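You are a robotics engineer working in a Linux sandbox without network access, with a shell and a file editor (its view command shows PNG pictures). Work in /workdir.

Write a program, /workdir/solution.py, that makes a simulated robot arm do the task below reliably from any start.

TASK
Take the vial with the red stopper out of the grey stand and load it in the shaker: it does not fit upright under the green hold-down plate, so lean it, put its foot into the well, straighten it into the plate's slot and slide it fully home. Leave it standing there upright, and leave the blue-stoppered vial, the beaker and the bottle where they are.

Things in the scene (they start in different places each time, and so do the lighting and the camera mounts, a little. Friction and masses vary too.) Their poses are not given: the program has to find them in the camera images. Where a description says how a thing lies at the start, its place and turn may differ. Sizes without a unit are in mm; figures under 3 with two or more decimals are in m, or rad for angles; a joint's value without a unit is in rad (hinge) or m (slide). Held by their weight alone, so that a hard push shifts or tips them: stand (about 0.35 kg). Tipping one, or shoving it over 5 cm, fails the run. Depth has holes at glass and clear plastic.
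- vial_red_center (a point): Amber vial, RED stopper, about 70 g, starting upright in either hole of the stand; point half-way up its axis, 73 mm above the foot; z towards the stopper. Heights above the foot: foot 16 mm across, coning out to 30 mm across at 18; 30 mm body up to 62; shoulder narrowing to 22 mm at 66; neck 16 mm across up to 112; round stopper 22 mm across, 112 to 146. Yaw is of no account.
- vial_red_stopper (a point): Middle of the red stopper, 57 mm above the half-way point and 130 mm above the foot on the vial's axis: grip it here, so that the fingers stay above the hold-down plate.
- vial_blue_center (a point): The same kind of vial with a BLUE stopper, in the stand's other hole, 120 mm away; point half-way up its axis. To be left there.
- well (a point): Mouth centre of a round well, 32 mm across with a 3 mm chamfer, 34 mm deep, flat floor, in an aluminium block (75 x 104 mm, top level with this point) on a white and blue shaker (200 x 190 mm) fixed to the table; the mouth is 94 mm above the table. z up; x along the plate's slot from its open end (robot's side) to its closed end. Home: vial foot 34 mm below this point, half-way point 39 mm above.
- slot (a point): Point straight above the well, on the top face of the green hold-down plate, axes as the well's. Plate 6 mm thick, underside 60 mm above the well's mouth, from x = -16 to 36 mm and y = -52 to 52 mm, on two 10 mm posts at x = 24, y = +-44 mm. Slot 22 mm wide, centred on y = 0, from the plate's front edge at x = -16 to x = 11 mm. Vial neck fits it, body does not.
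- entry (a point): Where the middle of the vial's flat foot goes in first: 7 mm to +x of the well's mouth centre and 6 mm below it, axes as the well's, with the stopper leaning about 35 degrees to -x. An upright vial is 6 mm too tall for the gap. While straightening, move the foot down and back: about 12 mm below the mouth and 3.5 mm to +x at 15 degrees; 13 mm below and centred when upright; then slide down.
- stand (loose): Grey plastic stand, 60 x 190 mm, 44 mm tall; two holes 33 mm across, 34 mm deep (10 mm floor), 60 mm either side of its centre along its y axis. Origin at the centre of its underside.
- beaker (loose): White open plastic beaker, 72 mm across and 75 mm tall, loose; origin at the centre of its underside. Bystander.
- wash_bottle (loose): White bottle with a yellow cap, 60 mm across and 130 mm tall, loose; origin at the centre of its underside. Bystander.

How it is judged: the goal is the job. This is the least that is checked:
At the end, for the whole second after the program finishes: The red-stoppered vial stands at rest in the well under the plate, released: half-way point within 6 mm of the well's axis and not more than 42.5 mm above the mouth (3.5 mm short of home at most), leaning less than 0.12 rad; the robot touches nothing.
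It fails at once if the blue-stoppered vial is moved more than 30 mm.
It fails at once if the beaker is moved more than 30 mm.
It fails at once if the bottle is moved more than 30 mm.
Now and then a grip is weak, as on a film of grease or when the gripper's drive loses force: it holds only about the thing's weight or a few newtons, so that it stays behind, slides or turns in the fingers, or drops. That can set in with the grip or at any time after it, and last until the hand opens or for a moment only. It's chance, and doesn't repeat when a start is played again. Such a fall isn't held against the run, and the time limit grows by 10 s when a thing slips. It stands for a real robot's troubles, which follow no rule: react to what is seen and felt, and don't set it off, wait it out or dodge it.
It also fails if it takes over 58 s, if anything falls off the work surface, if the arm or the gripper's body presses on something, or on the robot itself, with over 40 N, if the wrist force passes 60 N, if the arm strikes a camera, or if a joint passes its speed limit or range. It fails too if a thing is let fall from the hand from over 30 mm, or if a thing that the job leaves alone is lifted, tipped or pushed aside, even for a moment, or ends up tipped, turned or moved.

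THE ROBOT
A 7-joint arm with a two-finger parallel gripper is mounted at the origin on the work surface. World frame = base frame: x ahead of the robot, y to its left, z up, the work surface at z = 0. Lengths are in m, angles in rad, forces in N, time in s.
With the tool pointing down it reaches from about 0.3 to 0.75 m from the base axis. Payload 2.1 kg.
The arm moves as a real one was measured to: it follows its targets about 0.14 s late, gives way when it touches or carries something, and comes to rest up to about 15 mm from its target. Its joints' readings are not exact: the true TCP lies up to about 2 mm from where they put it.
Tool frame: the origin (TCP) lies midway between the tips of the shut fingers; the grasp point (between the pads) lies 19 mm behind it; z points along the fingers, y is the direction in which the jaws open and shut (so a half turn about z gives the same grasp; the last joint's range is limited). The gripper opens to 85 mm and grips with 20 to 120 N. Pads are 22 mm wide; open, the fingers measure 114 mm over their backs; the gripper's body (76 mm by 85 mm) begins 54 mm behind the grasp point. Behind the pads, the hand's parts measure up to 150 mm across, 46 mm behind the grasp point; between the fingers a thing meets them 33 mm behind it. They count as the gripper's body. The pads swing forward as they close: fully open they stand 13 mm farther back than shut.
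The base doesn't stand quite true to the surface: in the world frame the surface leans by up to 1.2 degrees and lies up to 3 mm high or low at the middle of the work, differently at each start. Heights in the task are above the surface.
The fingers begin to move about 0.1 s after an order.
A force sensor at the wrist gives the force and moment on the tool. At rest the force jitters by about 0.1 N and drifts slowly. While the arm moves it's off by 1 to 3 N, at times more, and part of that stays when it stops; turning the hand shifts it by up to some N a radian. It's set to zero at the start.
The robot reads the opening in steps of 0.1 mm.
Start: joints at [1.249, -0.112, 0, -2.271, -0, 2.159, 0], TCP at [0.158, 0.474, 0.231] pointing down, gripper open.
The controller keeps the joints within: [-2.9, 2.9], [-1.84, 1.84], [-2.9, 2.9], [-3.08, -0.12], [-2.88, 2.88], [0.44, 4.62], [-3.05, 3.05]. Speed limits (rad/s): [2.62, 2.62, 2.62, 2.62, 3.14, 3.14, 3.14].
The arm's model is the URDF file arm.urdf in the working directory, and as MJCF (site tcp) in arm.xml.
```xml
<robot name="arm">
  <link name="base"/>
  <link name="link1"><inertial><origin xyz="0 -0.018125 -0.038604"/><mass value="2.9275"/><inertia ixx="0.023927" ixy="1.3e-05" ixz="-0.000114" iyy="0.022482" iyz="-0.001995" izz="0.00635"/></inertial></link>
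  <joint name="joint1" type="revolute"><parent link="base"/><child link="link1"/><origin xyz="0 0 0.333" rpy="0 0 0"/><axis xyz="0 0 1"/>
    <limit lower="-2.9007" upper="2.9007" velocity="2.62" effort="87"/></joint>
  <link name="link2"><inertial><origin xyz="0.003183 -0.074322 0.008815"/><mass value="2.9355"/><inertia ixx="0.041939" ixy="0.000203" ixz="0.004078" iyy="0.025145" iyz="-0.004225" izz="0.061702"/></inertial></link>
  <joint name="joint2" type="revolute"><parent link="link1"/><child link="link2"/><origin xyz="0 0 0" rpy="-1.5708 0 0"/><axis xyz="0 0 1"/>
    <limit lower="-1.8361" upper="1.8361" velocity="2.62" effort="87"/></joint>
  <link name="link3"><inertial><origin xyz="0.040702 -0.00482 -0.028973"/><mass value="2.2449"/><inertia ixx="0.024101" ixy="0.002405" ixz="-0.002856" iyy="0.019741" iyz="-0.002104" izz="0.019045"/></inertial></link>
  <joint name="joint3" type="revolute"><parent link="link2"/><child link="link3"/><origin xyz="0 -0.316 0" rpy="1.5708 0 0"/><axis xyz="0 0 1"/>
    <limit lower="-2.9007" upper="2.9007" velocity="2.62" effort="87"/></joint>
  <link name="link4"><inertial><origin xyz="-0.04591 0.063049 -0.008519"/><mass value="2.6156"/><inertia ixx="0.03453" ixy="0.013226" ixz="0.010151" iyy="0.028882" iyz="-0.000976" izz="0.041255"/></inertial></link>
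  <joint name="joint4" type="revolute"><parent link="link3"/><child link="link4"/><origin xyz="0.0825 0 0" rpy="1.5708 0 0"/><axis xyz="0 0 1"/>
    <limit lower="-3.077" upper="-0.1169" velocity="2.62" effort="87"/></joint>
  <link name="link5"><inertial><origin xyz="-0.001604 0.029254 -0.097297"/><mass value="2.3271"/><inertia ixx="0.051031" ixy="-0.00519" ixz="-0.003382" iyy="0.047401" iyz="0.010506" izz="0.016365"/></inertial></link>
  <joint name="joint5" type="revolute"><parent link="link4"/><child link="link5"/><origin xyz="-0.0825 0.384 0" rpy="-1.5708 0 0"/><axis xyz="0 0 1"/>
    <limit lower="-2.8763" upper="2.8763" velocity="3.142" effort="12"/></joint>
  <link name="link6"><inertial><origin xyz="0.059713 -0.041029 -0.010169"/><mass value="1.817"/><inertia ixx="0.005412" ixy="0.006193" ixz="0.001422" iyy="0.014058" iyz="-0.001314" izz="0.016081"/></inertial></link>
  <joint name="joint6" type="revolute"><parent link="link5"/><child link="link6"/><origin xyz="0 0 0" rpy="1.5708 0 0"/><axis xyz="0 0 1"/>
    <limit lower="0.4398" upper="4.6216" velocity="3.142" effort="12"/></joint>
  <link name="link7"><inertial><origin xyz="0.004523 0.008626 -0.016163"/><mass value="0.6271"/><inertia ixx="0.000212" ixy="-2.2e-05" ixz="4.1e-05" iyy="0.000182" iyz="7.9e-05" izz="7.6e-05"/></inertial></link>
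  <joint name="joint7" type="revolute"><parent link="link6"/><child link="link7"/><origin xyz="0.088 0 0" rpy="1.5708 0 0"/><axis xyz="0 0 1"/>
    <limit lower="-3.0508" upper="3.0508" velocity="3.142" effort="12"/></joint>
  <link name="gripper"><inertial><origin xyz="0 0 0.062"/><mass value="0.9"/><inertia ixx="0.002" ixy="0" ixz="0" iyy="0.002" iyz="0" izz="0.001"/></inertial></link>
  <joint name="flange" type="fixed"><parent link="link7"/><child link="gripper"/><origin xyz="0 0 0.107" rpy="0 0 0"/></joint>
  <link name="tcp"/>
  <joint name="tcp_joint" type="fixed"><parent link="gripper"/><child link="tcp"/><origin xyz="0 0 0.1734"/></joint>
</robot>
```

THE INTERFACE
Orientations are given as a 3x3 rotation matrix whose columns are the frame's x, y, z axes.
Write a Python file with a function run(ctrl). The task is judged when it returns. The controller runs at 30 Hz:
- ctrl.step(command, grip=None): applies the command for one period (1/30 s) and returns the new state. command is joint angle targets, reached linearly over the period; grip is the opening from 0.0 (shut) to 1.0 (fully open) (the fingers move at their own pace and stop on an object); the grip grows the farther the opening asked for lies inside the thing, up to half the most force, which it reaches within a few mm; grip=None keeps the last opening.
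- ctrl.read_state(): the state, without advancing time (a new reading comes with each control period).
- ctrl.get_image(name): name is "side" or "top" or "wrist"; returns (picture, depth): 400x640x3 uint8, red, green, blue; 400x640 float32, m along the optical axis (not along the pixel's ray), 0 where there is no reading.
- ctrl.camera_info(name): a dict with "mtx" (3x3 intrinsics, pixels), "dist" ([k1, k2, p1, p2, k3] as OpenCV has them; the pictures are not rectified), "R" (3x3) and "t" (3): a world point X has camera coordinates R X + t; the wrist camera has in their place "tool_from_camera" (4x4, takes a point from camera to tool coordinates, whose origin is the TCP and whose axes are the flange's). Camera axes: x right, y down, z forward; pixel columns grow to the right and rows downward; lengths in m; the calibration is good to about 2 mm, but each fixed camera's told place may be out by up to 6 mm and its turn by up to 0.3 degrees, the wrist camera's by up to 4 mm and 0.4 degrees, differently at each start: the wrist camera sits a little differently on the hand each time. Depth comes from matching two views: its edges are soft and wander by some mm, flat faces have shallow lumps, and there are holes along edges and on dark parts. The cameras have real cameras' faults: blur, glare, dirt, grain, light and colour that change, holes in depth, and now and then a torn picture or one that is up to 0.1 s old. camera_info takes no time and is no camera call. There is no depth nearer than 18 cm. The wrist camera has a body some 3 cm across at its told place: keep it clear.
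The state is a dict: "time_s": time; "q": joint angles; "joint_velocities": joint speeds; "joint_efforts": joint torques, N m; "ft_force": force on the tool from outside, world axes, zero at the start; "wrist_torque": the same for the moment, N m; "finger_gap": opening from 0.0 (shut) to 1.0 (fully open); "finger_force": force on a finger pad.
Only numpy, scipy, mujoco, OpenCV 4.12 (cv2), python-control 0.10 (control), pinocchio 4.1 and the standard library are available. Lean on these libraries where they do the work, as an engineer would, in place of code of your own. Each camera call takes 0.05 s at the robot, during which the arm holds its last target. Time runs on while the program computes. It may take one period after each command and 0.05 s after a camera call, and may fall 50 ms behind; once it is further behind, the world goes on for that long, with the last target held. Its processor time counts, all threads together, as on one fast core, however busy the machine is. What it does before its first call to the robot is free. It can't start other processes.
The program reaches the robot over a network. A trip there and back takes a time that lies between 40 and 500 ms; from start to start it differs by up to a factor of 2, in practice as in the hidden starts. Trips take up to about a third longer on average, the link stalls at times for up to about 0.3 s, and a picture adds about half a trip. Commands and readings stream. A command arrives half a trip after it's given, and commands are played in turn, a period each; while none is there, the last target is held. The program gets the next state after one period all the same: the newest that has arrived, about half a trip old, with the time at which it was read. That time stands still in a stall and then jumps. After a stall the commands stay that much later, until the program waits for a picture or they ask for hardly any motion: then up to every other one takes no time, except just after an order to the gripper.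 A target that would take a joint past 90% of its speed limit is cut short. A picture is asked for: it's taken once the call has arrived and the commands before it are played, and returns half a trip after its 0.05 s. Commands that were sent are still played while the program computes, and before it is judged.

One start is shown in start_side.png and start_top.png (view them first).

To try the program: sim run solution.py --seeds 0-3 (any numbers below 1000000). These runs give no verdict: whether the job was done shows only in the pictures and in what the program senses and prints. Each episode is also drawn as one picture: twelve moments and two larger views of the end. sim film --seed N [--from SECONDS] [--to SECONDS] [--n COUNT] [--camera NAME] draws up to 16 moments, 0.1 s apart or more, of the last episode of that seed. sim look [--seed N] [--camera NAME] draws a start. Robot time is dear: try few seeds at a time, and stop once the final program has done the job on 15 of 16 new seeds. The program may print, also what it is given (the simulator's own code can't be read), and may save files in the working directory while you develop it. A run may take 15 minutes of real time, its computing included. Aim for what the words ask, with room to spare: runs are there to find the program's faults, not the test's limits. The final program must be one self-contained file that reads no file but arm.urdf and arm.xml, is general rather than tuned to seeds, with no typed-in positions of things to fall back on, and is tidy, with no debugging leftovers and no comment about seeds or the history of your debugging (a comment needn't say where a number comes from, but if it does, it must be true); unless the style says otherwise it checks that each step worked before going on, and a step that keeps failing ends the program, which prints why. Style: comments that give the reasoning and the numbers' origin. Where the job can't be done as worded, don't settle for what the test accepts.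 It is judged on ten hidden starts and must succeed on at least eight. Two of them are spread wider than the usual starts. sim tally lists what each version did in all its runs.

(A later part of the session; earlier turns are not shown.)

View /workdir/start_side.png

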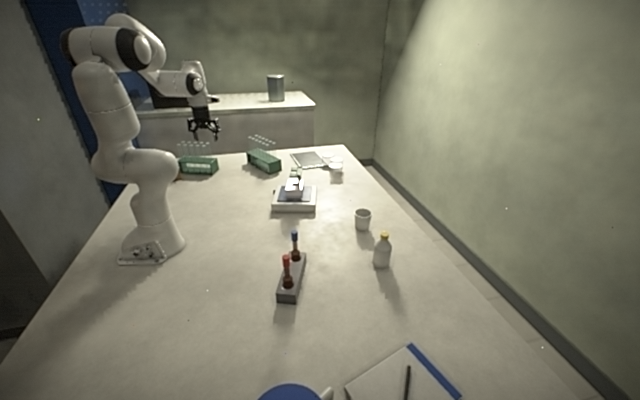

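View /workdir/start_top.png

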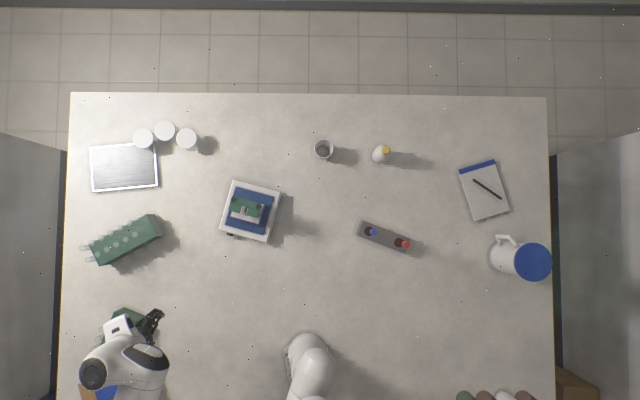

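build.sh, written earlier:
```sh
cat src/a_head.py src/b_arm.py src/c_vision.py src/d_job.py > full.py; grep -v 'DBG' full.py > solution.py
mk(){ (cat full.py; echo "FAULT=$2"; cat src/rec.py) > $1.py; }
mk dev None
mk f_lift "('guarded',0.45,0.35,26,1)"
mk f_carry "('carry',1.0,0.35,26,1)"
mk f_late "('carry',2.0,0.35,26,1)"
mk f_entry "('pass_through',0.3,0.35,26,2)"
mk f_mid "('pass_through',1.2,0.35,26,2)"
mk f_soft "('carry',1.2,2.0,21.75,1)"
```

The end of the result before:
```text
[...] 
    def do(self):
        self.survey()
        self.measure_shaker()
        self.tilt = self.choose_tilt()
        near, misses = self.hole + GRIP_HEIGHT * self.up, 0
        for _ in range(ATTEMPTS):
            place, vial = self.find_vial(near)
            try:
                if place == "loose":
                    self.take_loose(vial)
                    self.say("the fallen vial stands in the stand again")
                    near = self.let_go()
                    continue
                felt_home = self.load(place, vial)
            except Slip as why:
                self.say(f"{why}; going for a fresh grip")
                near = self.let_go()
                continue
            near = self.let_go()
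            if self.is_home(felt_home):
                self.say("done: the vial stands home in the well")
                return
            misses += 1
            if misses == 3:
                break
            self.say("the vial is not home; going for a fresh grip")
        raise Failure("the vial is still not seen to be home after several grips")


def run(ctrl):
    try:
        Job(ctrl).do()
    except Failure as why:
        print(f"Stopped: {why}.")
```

```bash
cd /workdir; python - <<'E'
s=open('src/d_job.py').read()
def rep(a,b):
    global s
    assert s.count(a)==1,(a,s.count(a)); s=s.replace(a,b)
rep('''        self.clutter = np.vstack([cloud[(heights > 25 * MM) & (heights < 0.2) & ~is_vial],
                                  blue + lathe((6, 30))[::4], BASE])
''','''        # Glass and glare leave holes in the depth, so blue vial and bottle are also placed by colour.
        caps = [view.at_height(pixels.mean(0), self.table, 130 * MM)[0]
                for pixels in view.blobs("yellow", (0.1,), 20) if len(pixels) < 200]
        self.clutter = np.vstack([cloud[(heights > 25 * MM) & (heights < 0.2) & ~is_vial], BASE,
                                  blue + lathe((6, 30))[::4], *(cap + lathe((-20, 60))[::4] for cap in caps)])
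''')
rep('''        The joints' errors put the well 3 to 4 mm apart for the upright and the
        leaning hand, so the two are blended by lean. Across the slot, close-up
        pictures of the upright vial agree best with 60 % of the leaning value.''','''        The joints' readings are not exact, and the well measures 3 to 4 mm apart
        with the hand upright and leaning, so the two are blended by lean. Across the
        slot, close-up pictures of the upright vial lie about 60 % of the way between.''')
rep("hide a good third of the outline","hide part of the outline")
rep("on a level curve round everything tall, in from the vial's -x side.","on a level curve that goes round, not over, everything tall.")
open('src/d_job.py','w').write(s)
s=open('src/c_vision.py').read()
rep('''                "vial": lambda''','''                "yellow": lambda: np.minimum(r, g) - b,
                "vial": lambda''')
open('src/c_vision.py','w').write(s)
s=open('src/b_arm.py').read()
rep("        self.state = self.ctrl.step(np.clip(command, JOINT_LOW, JOINT_HIGH), self.opening / FULL_OPENING)","        self.state = self.ctrl.step(np.clip(command, JOINT_LOW, JOINT_HIGH), min(self.opening / FULL_OPENING, 1.0))")
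open('src/b_arm.py','w').write(s)
E
sh build.sh; cat > t5.py <<'E'
import pickle,glob
from solution import *
np.set_printoptions(precision=1,suppress=True,linewidth=160)
res={};caps=[]
for f in sorted(glob.glob('data/top_*')):
    o=pickle.load(open(f,'rb'));I=o['info']['top'];v=View(*o['pics'][0][1],I,inv(pose(I['t'],I['R'])));tb=Table(v.whole_cloud(6))
    caps.append([tuple(np.round(v.at_height(p.mean(0),tb,.13)[0][:2],2).tolist()) for p in v.blobs('yellow',(.1,),20) if len(p)<200])
print(caps)
for f in sorted(glob.glob('data/run_*'))[-5:]+sorted(glob.glob('data/run_*'))[:1]:
    o=pickle.load(open(f,'rb'));seen=set()
    for k,cam,col,sol,g,scr,(T,q),sg,*rest in o['fits']:
        if col!='vial' or sg[0]>.004 or k in seen or q<.85: continue
        seen.add(k);n,(im,d),s=o['pics'][k];v=View(im,d,o['info'][n],cam)
        class C:
            def read_state(_): return s
            def camera_info(_,n): return o['info'][n]
        j=Job(C())
        for turn,slide in((0,4),(0,8),(0,14),(0,22),(.1,0),(.15,8),(.35,6),(.55,0),(-.1,0)):
            R=rot('y',turn);slip=pose(GRASP_POINT-R@(GRASP_POINT+[0,0,slide*MM]),R)
            j.held=inv(j.arm.tool)@T@inv(slip);r=j.measure_held(v)
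            e=(inv(T)@j.arm.tool@j.held)[:3,3]*1e3
            res.setdefault((turn,slide),[]).append(np.nan if r is None else np.linalg.norm(e))
for k,v in res.items(): print(k,np.array(v))
E
python t5.py
```

```text
[[(-0.03, 0.87), (0.71, -0.23), (0.17, 0.53)], [(0.68, -0.3)], [(-0.12, -0.98), (0.15, 0.85), (0.74, -0.27), (-0.01, -0.88), (0.37, 0.85), (-0.12, -0.93), (-0.05, -0.93)], [(0.73, -0.26)], [(0.74, -0.2)], [(-0.09, -0.87), (0.74, -0.24), (0.52, 0.86), (0.69, 0.86), (-0.02, -0.87)], [(0.72, -0.23), (0.02, 0.86)], [(0.73, -0.28)], [(0.73, -0.3)], [(0.7, -0.31)], [(0.71, -0.27)], [(0.69, -0.25)], [(0.7, -0.16)], [(0.68, -0.25)], [(0.69, -0.21)], [(1.13, -0.98), (0.69, -0.27), (-0.04, -0.86), (1.13, -0.5), (1.13, -1.05), (1.13, 0.42), (1.13, -0.06), (1.13, -0.36), (1.13, 0.47)], [], [(0.71, -0.2), (-0.06, -0.86), (0.31, 0.86), (0.11, 0.86)], [(0.73, -0.21)], [(0.75, -0.28)]]
(0, 4) [1.4 1.5 1.5 1.  1.  1.  1.2 1.  1.3 1.  1.2 1.  1.1 1.3 1.3 1.3]
(0, 8) [2.9 3.2 2.9 2.4 2.5 2.5 2.9 2.9 2.8 2.3 2.5 2.3 2.9 2.8 2.8 2.7]
(0, 14) [0.  0.2 0.1 0.3 0.6 0.2 0.2 0.4 0.1 0.1 0.1 0.2 0.1 0.1 0.1 0.2]
(0, 22) [2.9 3.2 2.9 2.4 2.5 2.5 2.9 2.9 2.8 2.3 2.5 2.3 2.9 2.8 2.8 2.7]
(0.1, 0) [0.1 0.1 0.2 2.8 0.1 0.1 0.  0.2 0.1 0.1 0.1 0.1 0.1 0.2 0.2 0.1]
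(0.15, 8) [4.2 1.7 3.9 2.7 3.1 3.8 1.4 3.  2.8 1.2 1.4 2.  1.4 1.5 1.4 1.6]
(0.35, 6) [0.5 0.6 0.8 5.3 0.3 0.2 4.8 0.2 0.5 0.6 0.5 0.6 0.6 0.5 0.6 1. ]
(0.55, 0) [1.1 1.2 1.1 1.5 1.9 1.5 1.5 1.6 1.4 0.9 1.  0.9 1.3 1.4 1.3 0.9]
(-0.1, 0) [0.1 0.1 0.1 0.1 0.1 3.5 0.2 0.1 0.1 0.1 0.1 0.1 0.1 0.1 0.1 0.3]
```

```bash
cd /workdir; python - <<'E'
s=open('src/d_job.py').read()
a='''            vial = fit(expected, 0)[0]
'''
assert s.count(a)==1
s=s.replace(a,a+'''        else:
            vial = fit(vial, 8 * MM)[0]     # again, now without the pull towards the old pose
''')
open('src/d_job.py','w').write(s)
E
sh build.sh; python t5.py | tail -9; grep -c DBG solution.py; md5sum solution.py; sim run solution.py --seeds 300-307 | grep -v drawn
```

```text
(0, 4) [0.7 0.7 0.9 0.3 0.1 0.1 0.3 0.2 0.4 0.5 0.5 0.5 0.4 0.5 0.6 0.8]
(0, 8) [1.6 1.7 1.6 0.9 0.8 1.  1.1 1.  1.2 1.1 1.1 1.  1.1 1.2 1.3 1.5]
(0, 14) [0.1 0.3 0.2 0.4 0.8 0.4 0.4 0.5 0.2 0.1 0.2 0.3 0.2 0.3 0.1 0.3]
(0, 22) [1.6 1.7 1.6 0.9 0.8 1.  1.1 1.  1.2 1.1 1.1 1.  1.1 1.2 1.3 1.5]
(0.1, 0) [0.1 0.1 0.2 2.8 0.1 0.1 0.  0.2 0.1 0.1 0.1 0.1 0.1 0.2 0.2 0.1]
(0.15, 8) [1.5 0.7 1.4 1.6 2.1 1.9 0.4 1.7 1.6 0.6 0.5 0.9 0.5 0.5 0.7 0.8]
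(0.35, 6) [0.2 0.4 0.6 2.6 0.5 0.1 2.4 0.1 0.1 0.3 0.3 0.5 0.2 0.1 0.4 0.5]
(0.55, 0) [0.4 0.5 0.3 1.  1.3 0.8 1.  0.9 0.7 0.2 0.3 0.2 0.7 0.6 0.6 0.3]
(-0.1, 0) [0.1 0.1 0.1 0.1 0.1 3.5 0.2 0.1 0.1 0.1 0.1 0.1 0.1 0.1 0.1 0.3]
0
6d130eb44fa19243fb3ea205f077b630  solution.py
seed 300: ran (20.34 s, 0.17 s of it while the program computed)
  peaks (forces smoothed over 0.04 s; joint_speed as a share of its limit): {'wrist_N': 2.52, 'joint_speed': 0.42}
  printed:
     19.0 s  stopper 1.3 mm off the well's axis, -0.3 mm from its height at home
     19.0 s  done: the vial stands home in the well
seed 301: ran (20.65 s, 0.38 s of it while the program computed)
  peaks (forces smoothed over 0.04 s; joint_speed as a share of its limit): {'wrist_N': 2.07, 'joint_speed': 0.43}
  printed:
     19.3 s  stopper 1.5 mm off the well's axis, -0.0 mm from its height at home
     19.3 s  done: the vial stands home in the well
seed 302: ran (21.44 s, 0.39 s of it while the program computed)
  peaks (forces smoothed over 0.04 s; joint_speed as a share of its limit): {'wrist_N': 3.7, 'joint_speed': 0.45}
  printed:
     20.1 s  stopper 1.2 mm off the well's axis, -0.1 mm from its height at home
     20.1 s  done: the vial stands home in the well
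seed 303: ran (23.83 s, 0.28 s of it while the program computed)
  peaks (forces smoothed over 0.04 s; joint_speed as a share of its limit): {'wrist_N': 3.16, 'joint_speed': 0.41}
  printed:
      6.9 s  the grip is weak
     22.4 s  stopper 1.3 mm off the well's axis, -0.2 mm from its height at home
     22.4 s  done: the vial stands home in the well
seed 304: ran (21.06 s, 0.07 s of it while the program computed)
  peaks (forces smoothed over 0.04 s; joint_speed as a share of its limit): {'wrist_N': 3.84, 'joint_speed': 0.42}
  printed:
     19.7 s  stopper 0.5 mm off the well's axis, -0.3 mm from its height at home
     19.7 s  done: the vial stands home in the well
seed 305: ran (22.12 s, 0.36 s of it while the program computed)
  peaks (forces smoothed over 0.04 s; joint_speed as a share of its limit): {'wrist_N': 2.37, 'joint_speed': 0.42}
  printed:
     20.8 s  stopper 1.3 mm off the well's axis, -0.1 mm from its height at home
     20.8 s  done: the vial stands home in the well
seed 306: ran (21.98 s, 0.3 s of it while the program computed)
  peaks (forces smoothed over 0.04 s; joint_speed as a share of its limit): {'wrist_N': 2.32, 'joint_speed': 0.4}
  printed:
     20.7 s  stopper 1.4 mm off the well's axis, +0.0 mm from its height at home
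     20.7 s  done: the vial stands home in the well
seed 307: ran (21.53 s, 0.28 s of it while the program computed)
  peaks (forces smoothed over 0.04 s; joint_speed as a share of its limit): {'wrist_N': 3.14, 'joint_speed': 0.43}
  printed:
     20.2 s  stopper 1.7 mm off the well's axis, -0.0 mm from its height at home
     20.2 s  done: the vial stands home in the well
8 run
```

```bash
cd /workdir; sim run solution.py --seeds 308-315 | grep -v drawn; python - <<'E'
import cv2,glob,os,numpy as np
ims=[]
for s in range(300,316):
    f=max(glob.glob(f'pics/film_*_{s}.png'),key=os.path.getmtime);i=cv2.imread(f)
    w=cv2.resize(i[675:,:600],(300,225));a=i[:225,:300];b=i[450:675,900:]
    t=np.hstack([a[60:200,90:230],b[60:200,90:230]]);t=cv2.resize(t,(450,225));r=np.hstack([w,t]);cv2.putText(r,str(s),(5,40),0,.7,(0,0,255),2);ims.append(r)
cv2.imwrite('m.png',np.vstack([np.hstack(ims[i:i+2]) for i in range(0,16,2)]))
E
```

View /workdir/m.png

```text
seed 308: ran (20.84 s, 0.14 s of it while the program computed)
  peaks (forces smoothed over 0.04 s; joint_speed as a share of its limit): {'wrist_N': 2.63, 'joint_speed': 0.41}
  printed:
     19.5 s  stopper 1.7 mm off the well's axis, -0.2 mm from its height at home
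     19.5 s  done: the vial stands home in the well
seed 309: ran (20.77 s, 0.35 s of it while the program computed)
  peaks (forces smoothed over 0.04 s; joint_speed as a share of its limit): {'wrist_N': 2.74, 'joint_speed': 0.41}
  printed:
     19.4 s  stopper 1.7 mm off the well's axis, -0.2 mm from its height at home
     19.4 s  done: the vial stands home in the well
seed 310: ran (21.94 s, 0.33 s of it while the program computed)
  peaks (forces smoothed over 0.04 s; joint_speed as a share of its limit): {'wrist_N': 2.88, 'joint_speed': 0.43}
  printed:
     20.6 s  stopper 0.8 mm off the well's axis, +0.2 mm from its height at home
     20.6 s  done: the vial stands home in the well
seed 311: ran (21.18 s, 0.44 s of it while the program computed)
  peaks (forces smoothed over 0.04 s; joint_speed as a share of its limit): {'wrist_N': 2.86, 'joint_speed': 0.41}
  printed:
     19.8 s  stopper 1.4 mm off the well's axis, -0.3 mm from its height at home
     19.8 s  done: the vial stands home in the well
seed 312: ran (22.08 s, 0.25 s of it while the program computed)
  peaks (forces smoothed over 0.04 s; joint_speed as a share of its limit): {'wrist_N': 4.63, 'joint_speed': 0.42}
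  printed:
     20.8 s  stopper 1.7 mm off the well's axis, -0.2 mm from its height at home
     20.8 s  done: the vial stands home in the well
seed 313: ran (21.34 s, 0.41 s of it while the program computed)
  peaks (forces smoothed over 0.04 s; joint_speed as a share of its limit): {'wrist_N': 2.62, 'joint_speed': 0.41}
  printed:
     20.0 s  stopper 1.8 mm off the well's axis, -0.3 mm from its height at home
     20.0 s  done: the vial stands home in the well
seed 314: ran (19.98 s, 0.19 s of it while the program computed)
  peaks (forces smoothed over 0.04 s; joint_speed as a share of its limit): {'wrist_N': 3.58, 'joint_speed': 0.43}
  printed:
     18.6 s  stopper 1.5 mm off the well's axis, -0.2 mm from its height at home
     18.6 s  done: the vial stands home in the well
seed 315: ran (20.82 s, 0.15 s of it while the program computed)
  peaks (forces smoothed over 0.04 s; joint_speed as a share of its limit): {'wrist_N': 2.85, 'joint_speed': 0.48}
  printed:
     19.5 s  stopper 1.4 mm off the well's axis, +0.1 mm from its height at home
     19.5 s  done: the vial stands home in the well
8 run
```

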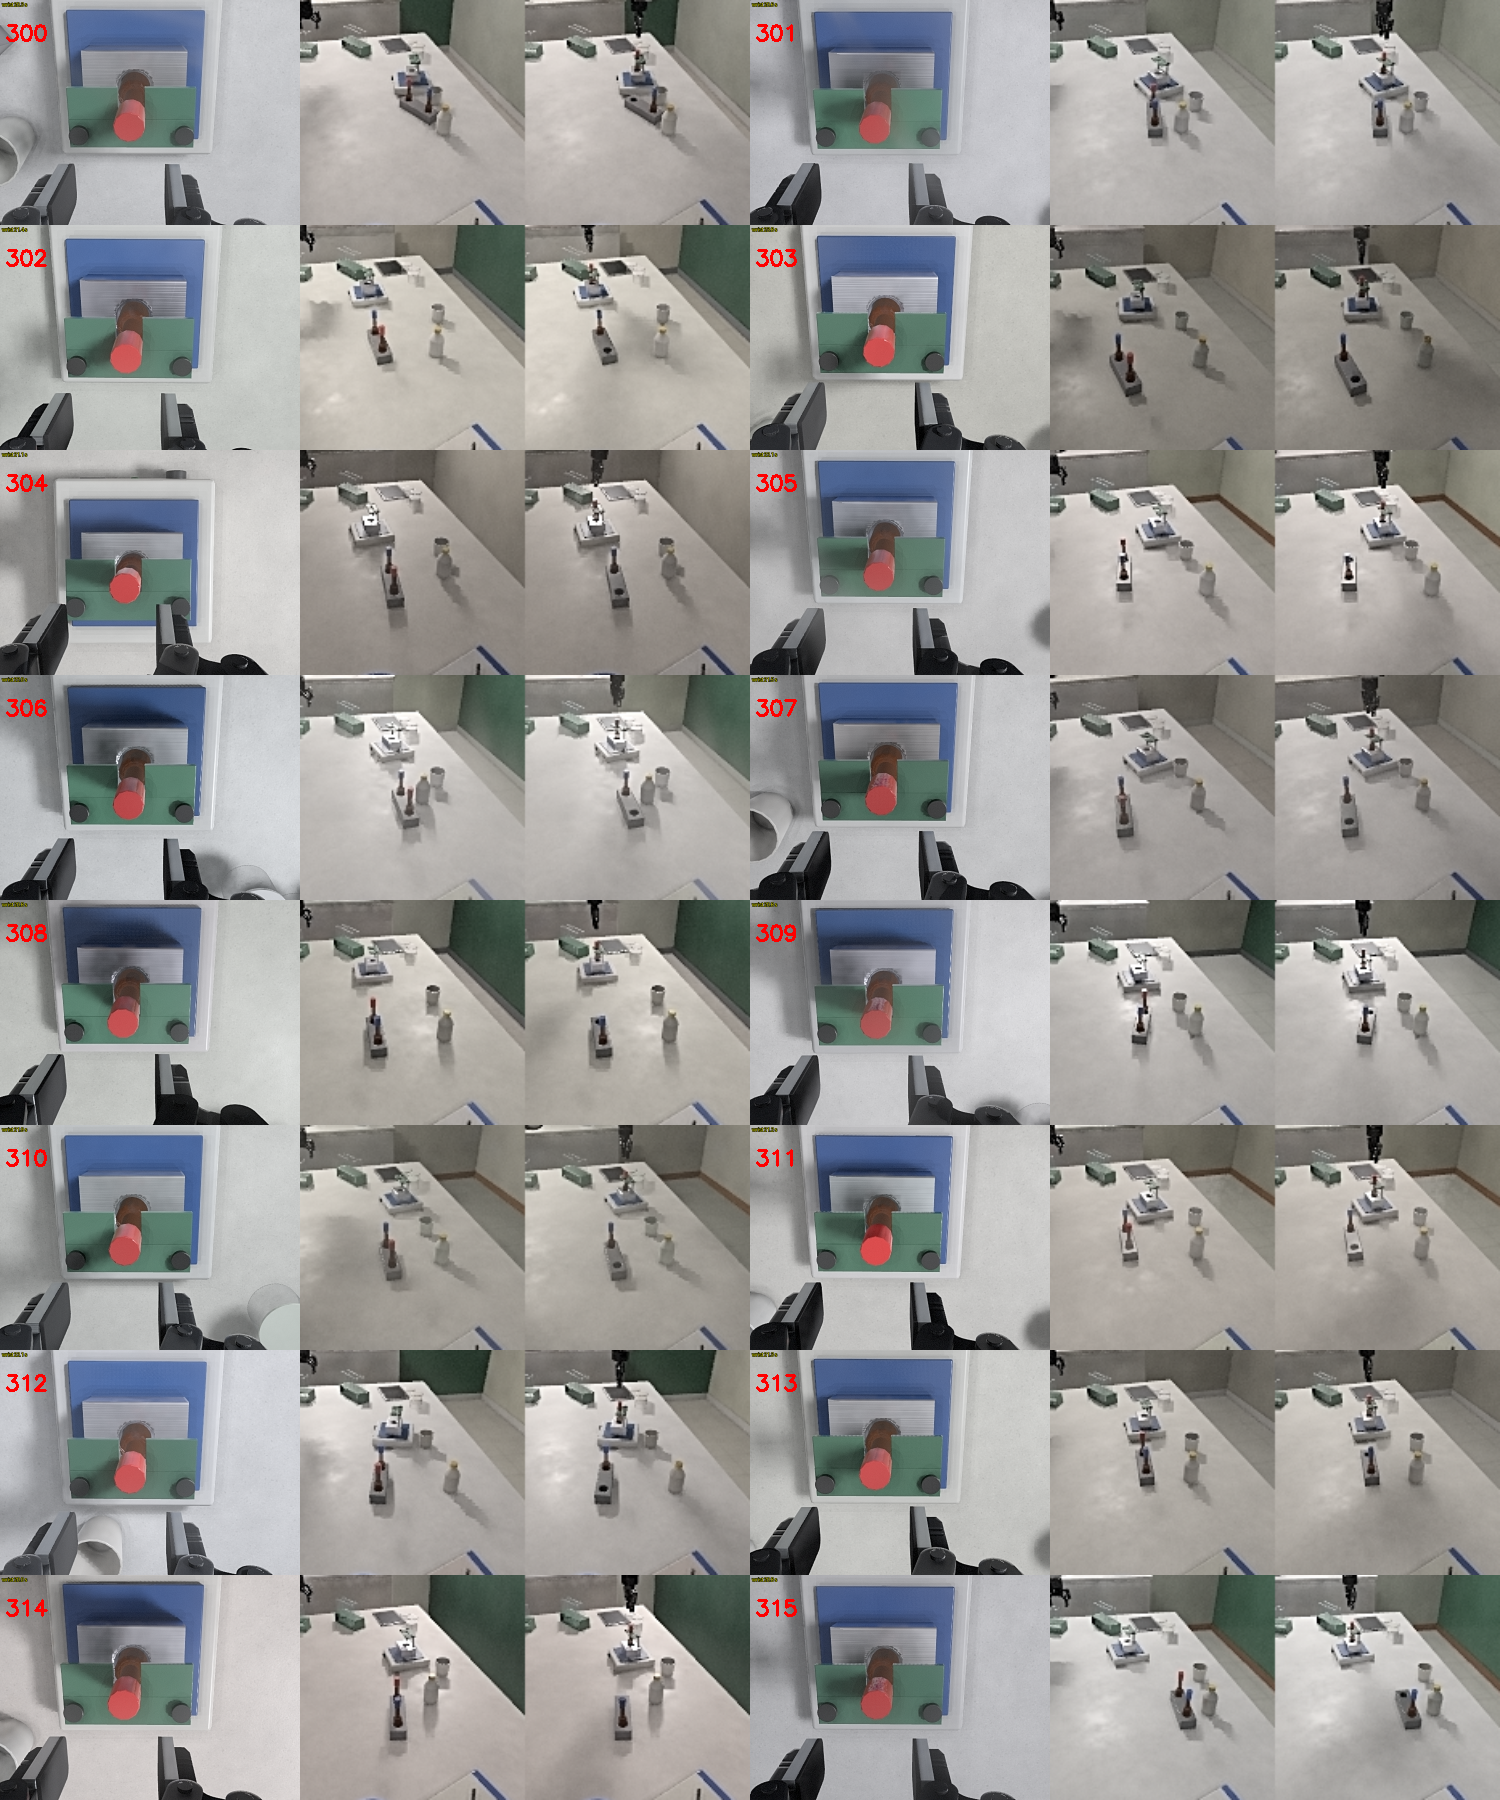

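```bash
cd /workdir; cat > t6.py <<'E'
from solution import *
import pickle,glob
o=pickle.load(open(sorted(glob.glob('data/top_*'))[4],'rb'))
class C:
    def read_state(s): return dict(time_s=0,q=np.array([1.249,-0.112,0,-2.271,0,2.159,0]),ft_force=np.zeros(3),finger_gap=1.,finger_force=0)
    def camera_info(s,n): return o['info'].get(n,dict(tool_from_camera=np.eye(4)))
    def get_image(s,n): return o['pics'][0][1]
for yaw in np.arange(6):
    j=Job(C());j.survey();a=j.arm
    def st(ref,*x,**k):
        a.ref=ref;a.state.update(q=ref,time_s=a.time+DT,finger_gap=max(a.opening,.0205)/.085,finger_force=59*(a.opening==0))
    a._step=st;j.check_held=lambda:(None,0.)
    v=pose(j.table.at(np.array([.47,-.02,0]),.016),frame(heading(yaw)-.04*j.up,j.up));j.look_at(apply(v,GRASP_POINT))
    try: j.take_loose(v);j.let_go();print(yaw,'ok',round(a.time,1))
    except Failure as e: print(yaw,e)
E
python t6.py; md5sum solution.py; sim tally solution.py | tail; grep -n -i "seed\|debug\|open(" solution.py; mkdir -p dev && mv *.py build.sh k*.txt m.png p.png j.png src data dev/ && mv dev/solution.py . ; ls
```

```text
0 ok 14.5
1 ok 13.6
2 ok 14.0
3 the vial lies where the hand cannot get at it
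4 ok 15.7
5 the vial lies where the hand cannot get at it
6d130eb44fa19243fb3ea205f077b630  solution.py
version 9, f_soft.py: 1 runs, on seeds 15; peak wrist force 2 N, highest fall 0 mm, largest shift of a thing to be left alone 0 mm
version 10, grab.py: 20 runs, on seeds 100-119; peak wrist force 0 N, highest fall 0 mm, largest shift of a thing to be left alone 0 mm
version 11, f_weak.py: 1 runs, on seeds 16; peak wrist force 3 N, highest fall 0 mm, largest shift of a thing to be left alone 0 mm
version 12, f_pivot.py: 1 runs, on seeds 17; peak wrist force 3 N, highest fall 0 mm, largest shift of a thing to be left alone 0 mm
version 13, f_mid.py: 1 runs, on seeds 18; peak wrist force 6 N, highest fall 4 mm, largest shift of a thing to be left alone 0 mm
version 14, f_back.py: 1 runs, on seeds 19; peak wrist force 6 N, highest fall 0 mm, largest shift of a thing to be left alone 0 mm
version 15, f_late.py: 1 runs, on seeds 20; peak wrist force 3 N, highest fall 31 mm, largest shift of a thing to be left alone 0 mm
version 16, dev.py: 4 runs, on seeds 116-119; peak wrist force 4 N, highest fall 0 mm, largest shift of a thing to be left alone 0 mm
version 17, f_weak.py: 1 runs, on seeds 21; peak wrist force 5 N, highest fall 0 mm, largest shift of a thing to be left alone 0 mm
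version 18, solution.py as it stands: 16 runs, on seeds 300-315; peak wrist force 5 N, highest fall 0 mm, largest shift of a thing to be left alone 0 mm
arm.urdf
arm.xml
dev
pics
solution.py
start_side.png
start_top.png
```

```bash
cd /workdir; sim tally | head -12
```

```text
versions 1-6: 16 runs
version 7, f_carry.py: 1 runs, on seeds 13; peak wrist force 8 N, highest fall 80 mm, largest shift of a thing to be left alone 1 mm
version 8, f_entry.py: 1 runs, on seeds 14; peak wrist force 3 N, highest fall 45 mm, largest shift of a thing to be left alone 0 mm
version 9, f_soft.py: 1 runs, on seeds 15; peak wrist force 2 N, highest fall 0 mm, largest shift of a thing to be left alone 0 mm
version 10, grab.py: 20 runs, on seeds 100-119; peak wrist force 0 N, highest fall 0 mm, largest shift of a thing to be left alone 0 mm
version 11, f_weak.py: 1 runs, on seeds 16; peak wrist force 3 N, highest fall 0 mm, largest shift of a thing to be left alone 0 mm
version 12, f_pivot.py: 1 runs, on seeds 17; peak wrist force 3 N, highest fall 0 mm, largest shift of a thing to be left alone 0 mm
version 13, f_mid.py: 1 runs, on seeds 18; peak wrist force 6 N, highest fall 4 mm, largest shift of a thing to be left alone 0 mm
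version 14, f_back.py: 1 runs, on seeds 19; peak wrist force 6 N, highest fall 0 mm, largest shift of a thing to be left alone 0 mm
version 15, f_late.py: 1 runs, on seeds 20; peak wrist force 3 N, highest fall 31 mm, largest shift of a thing to be left alone 0 mm
version 16, dev.py: 4 runs, on seeds 116-119; peak wrist force 4 N, highest fall 0 mm, largest shift of a thing to be left alone 0 mm
version 17, f_weak.py: 1 runs, on seeds 21; peak wrist force 5 N, highest fall 0 mm, largest shift of a thing to be left alone 0 mm
```

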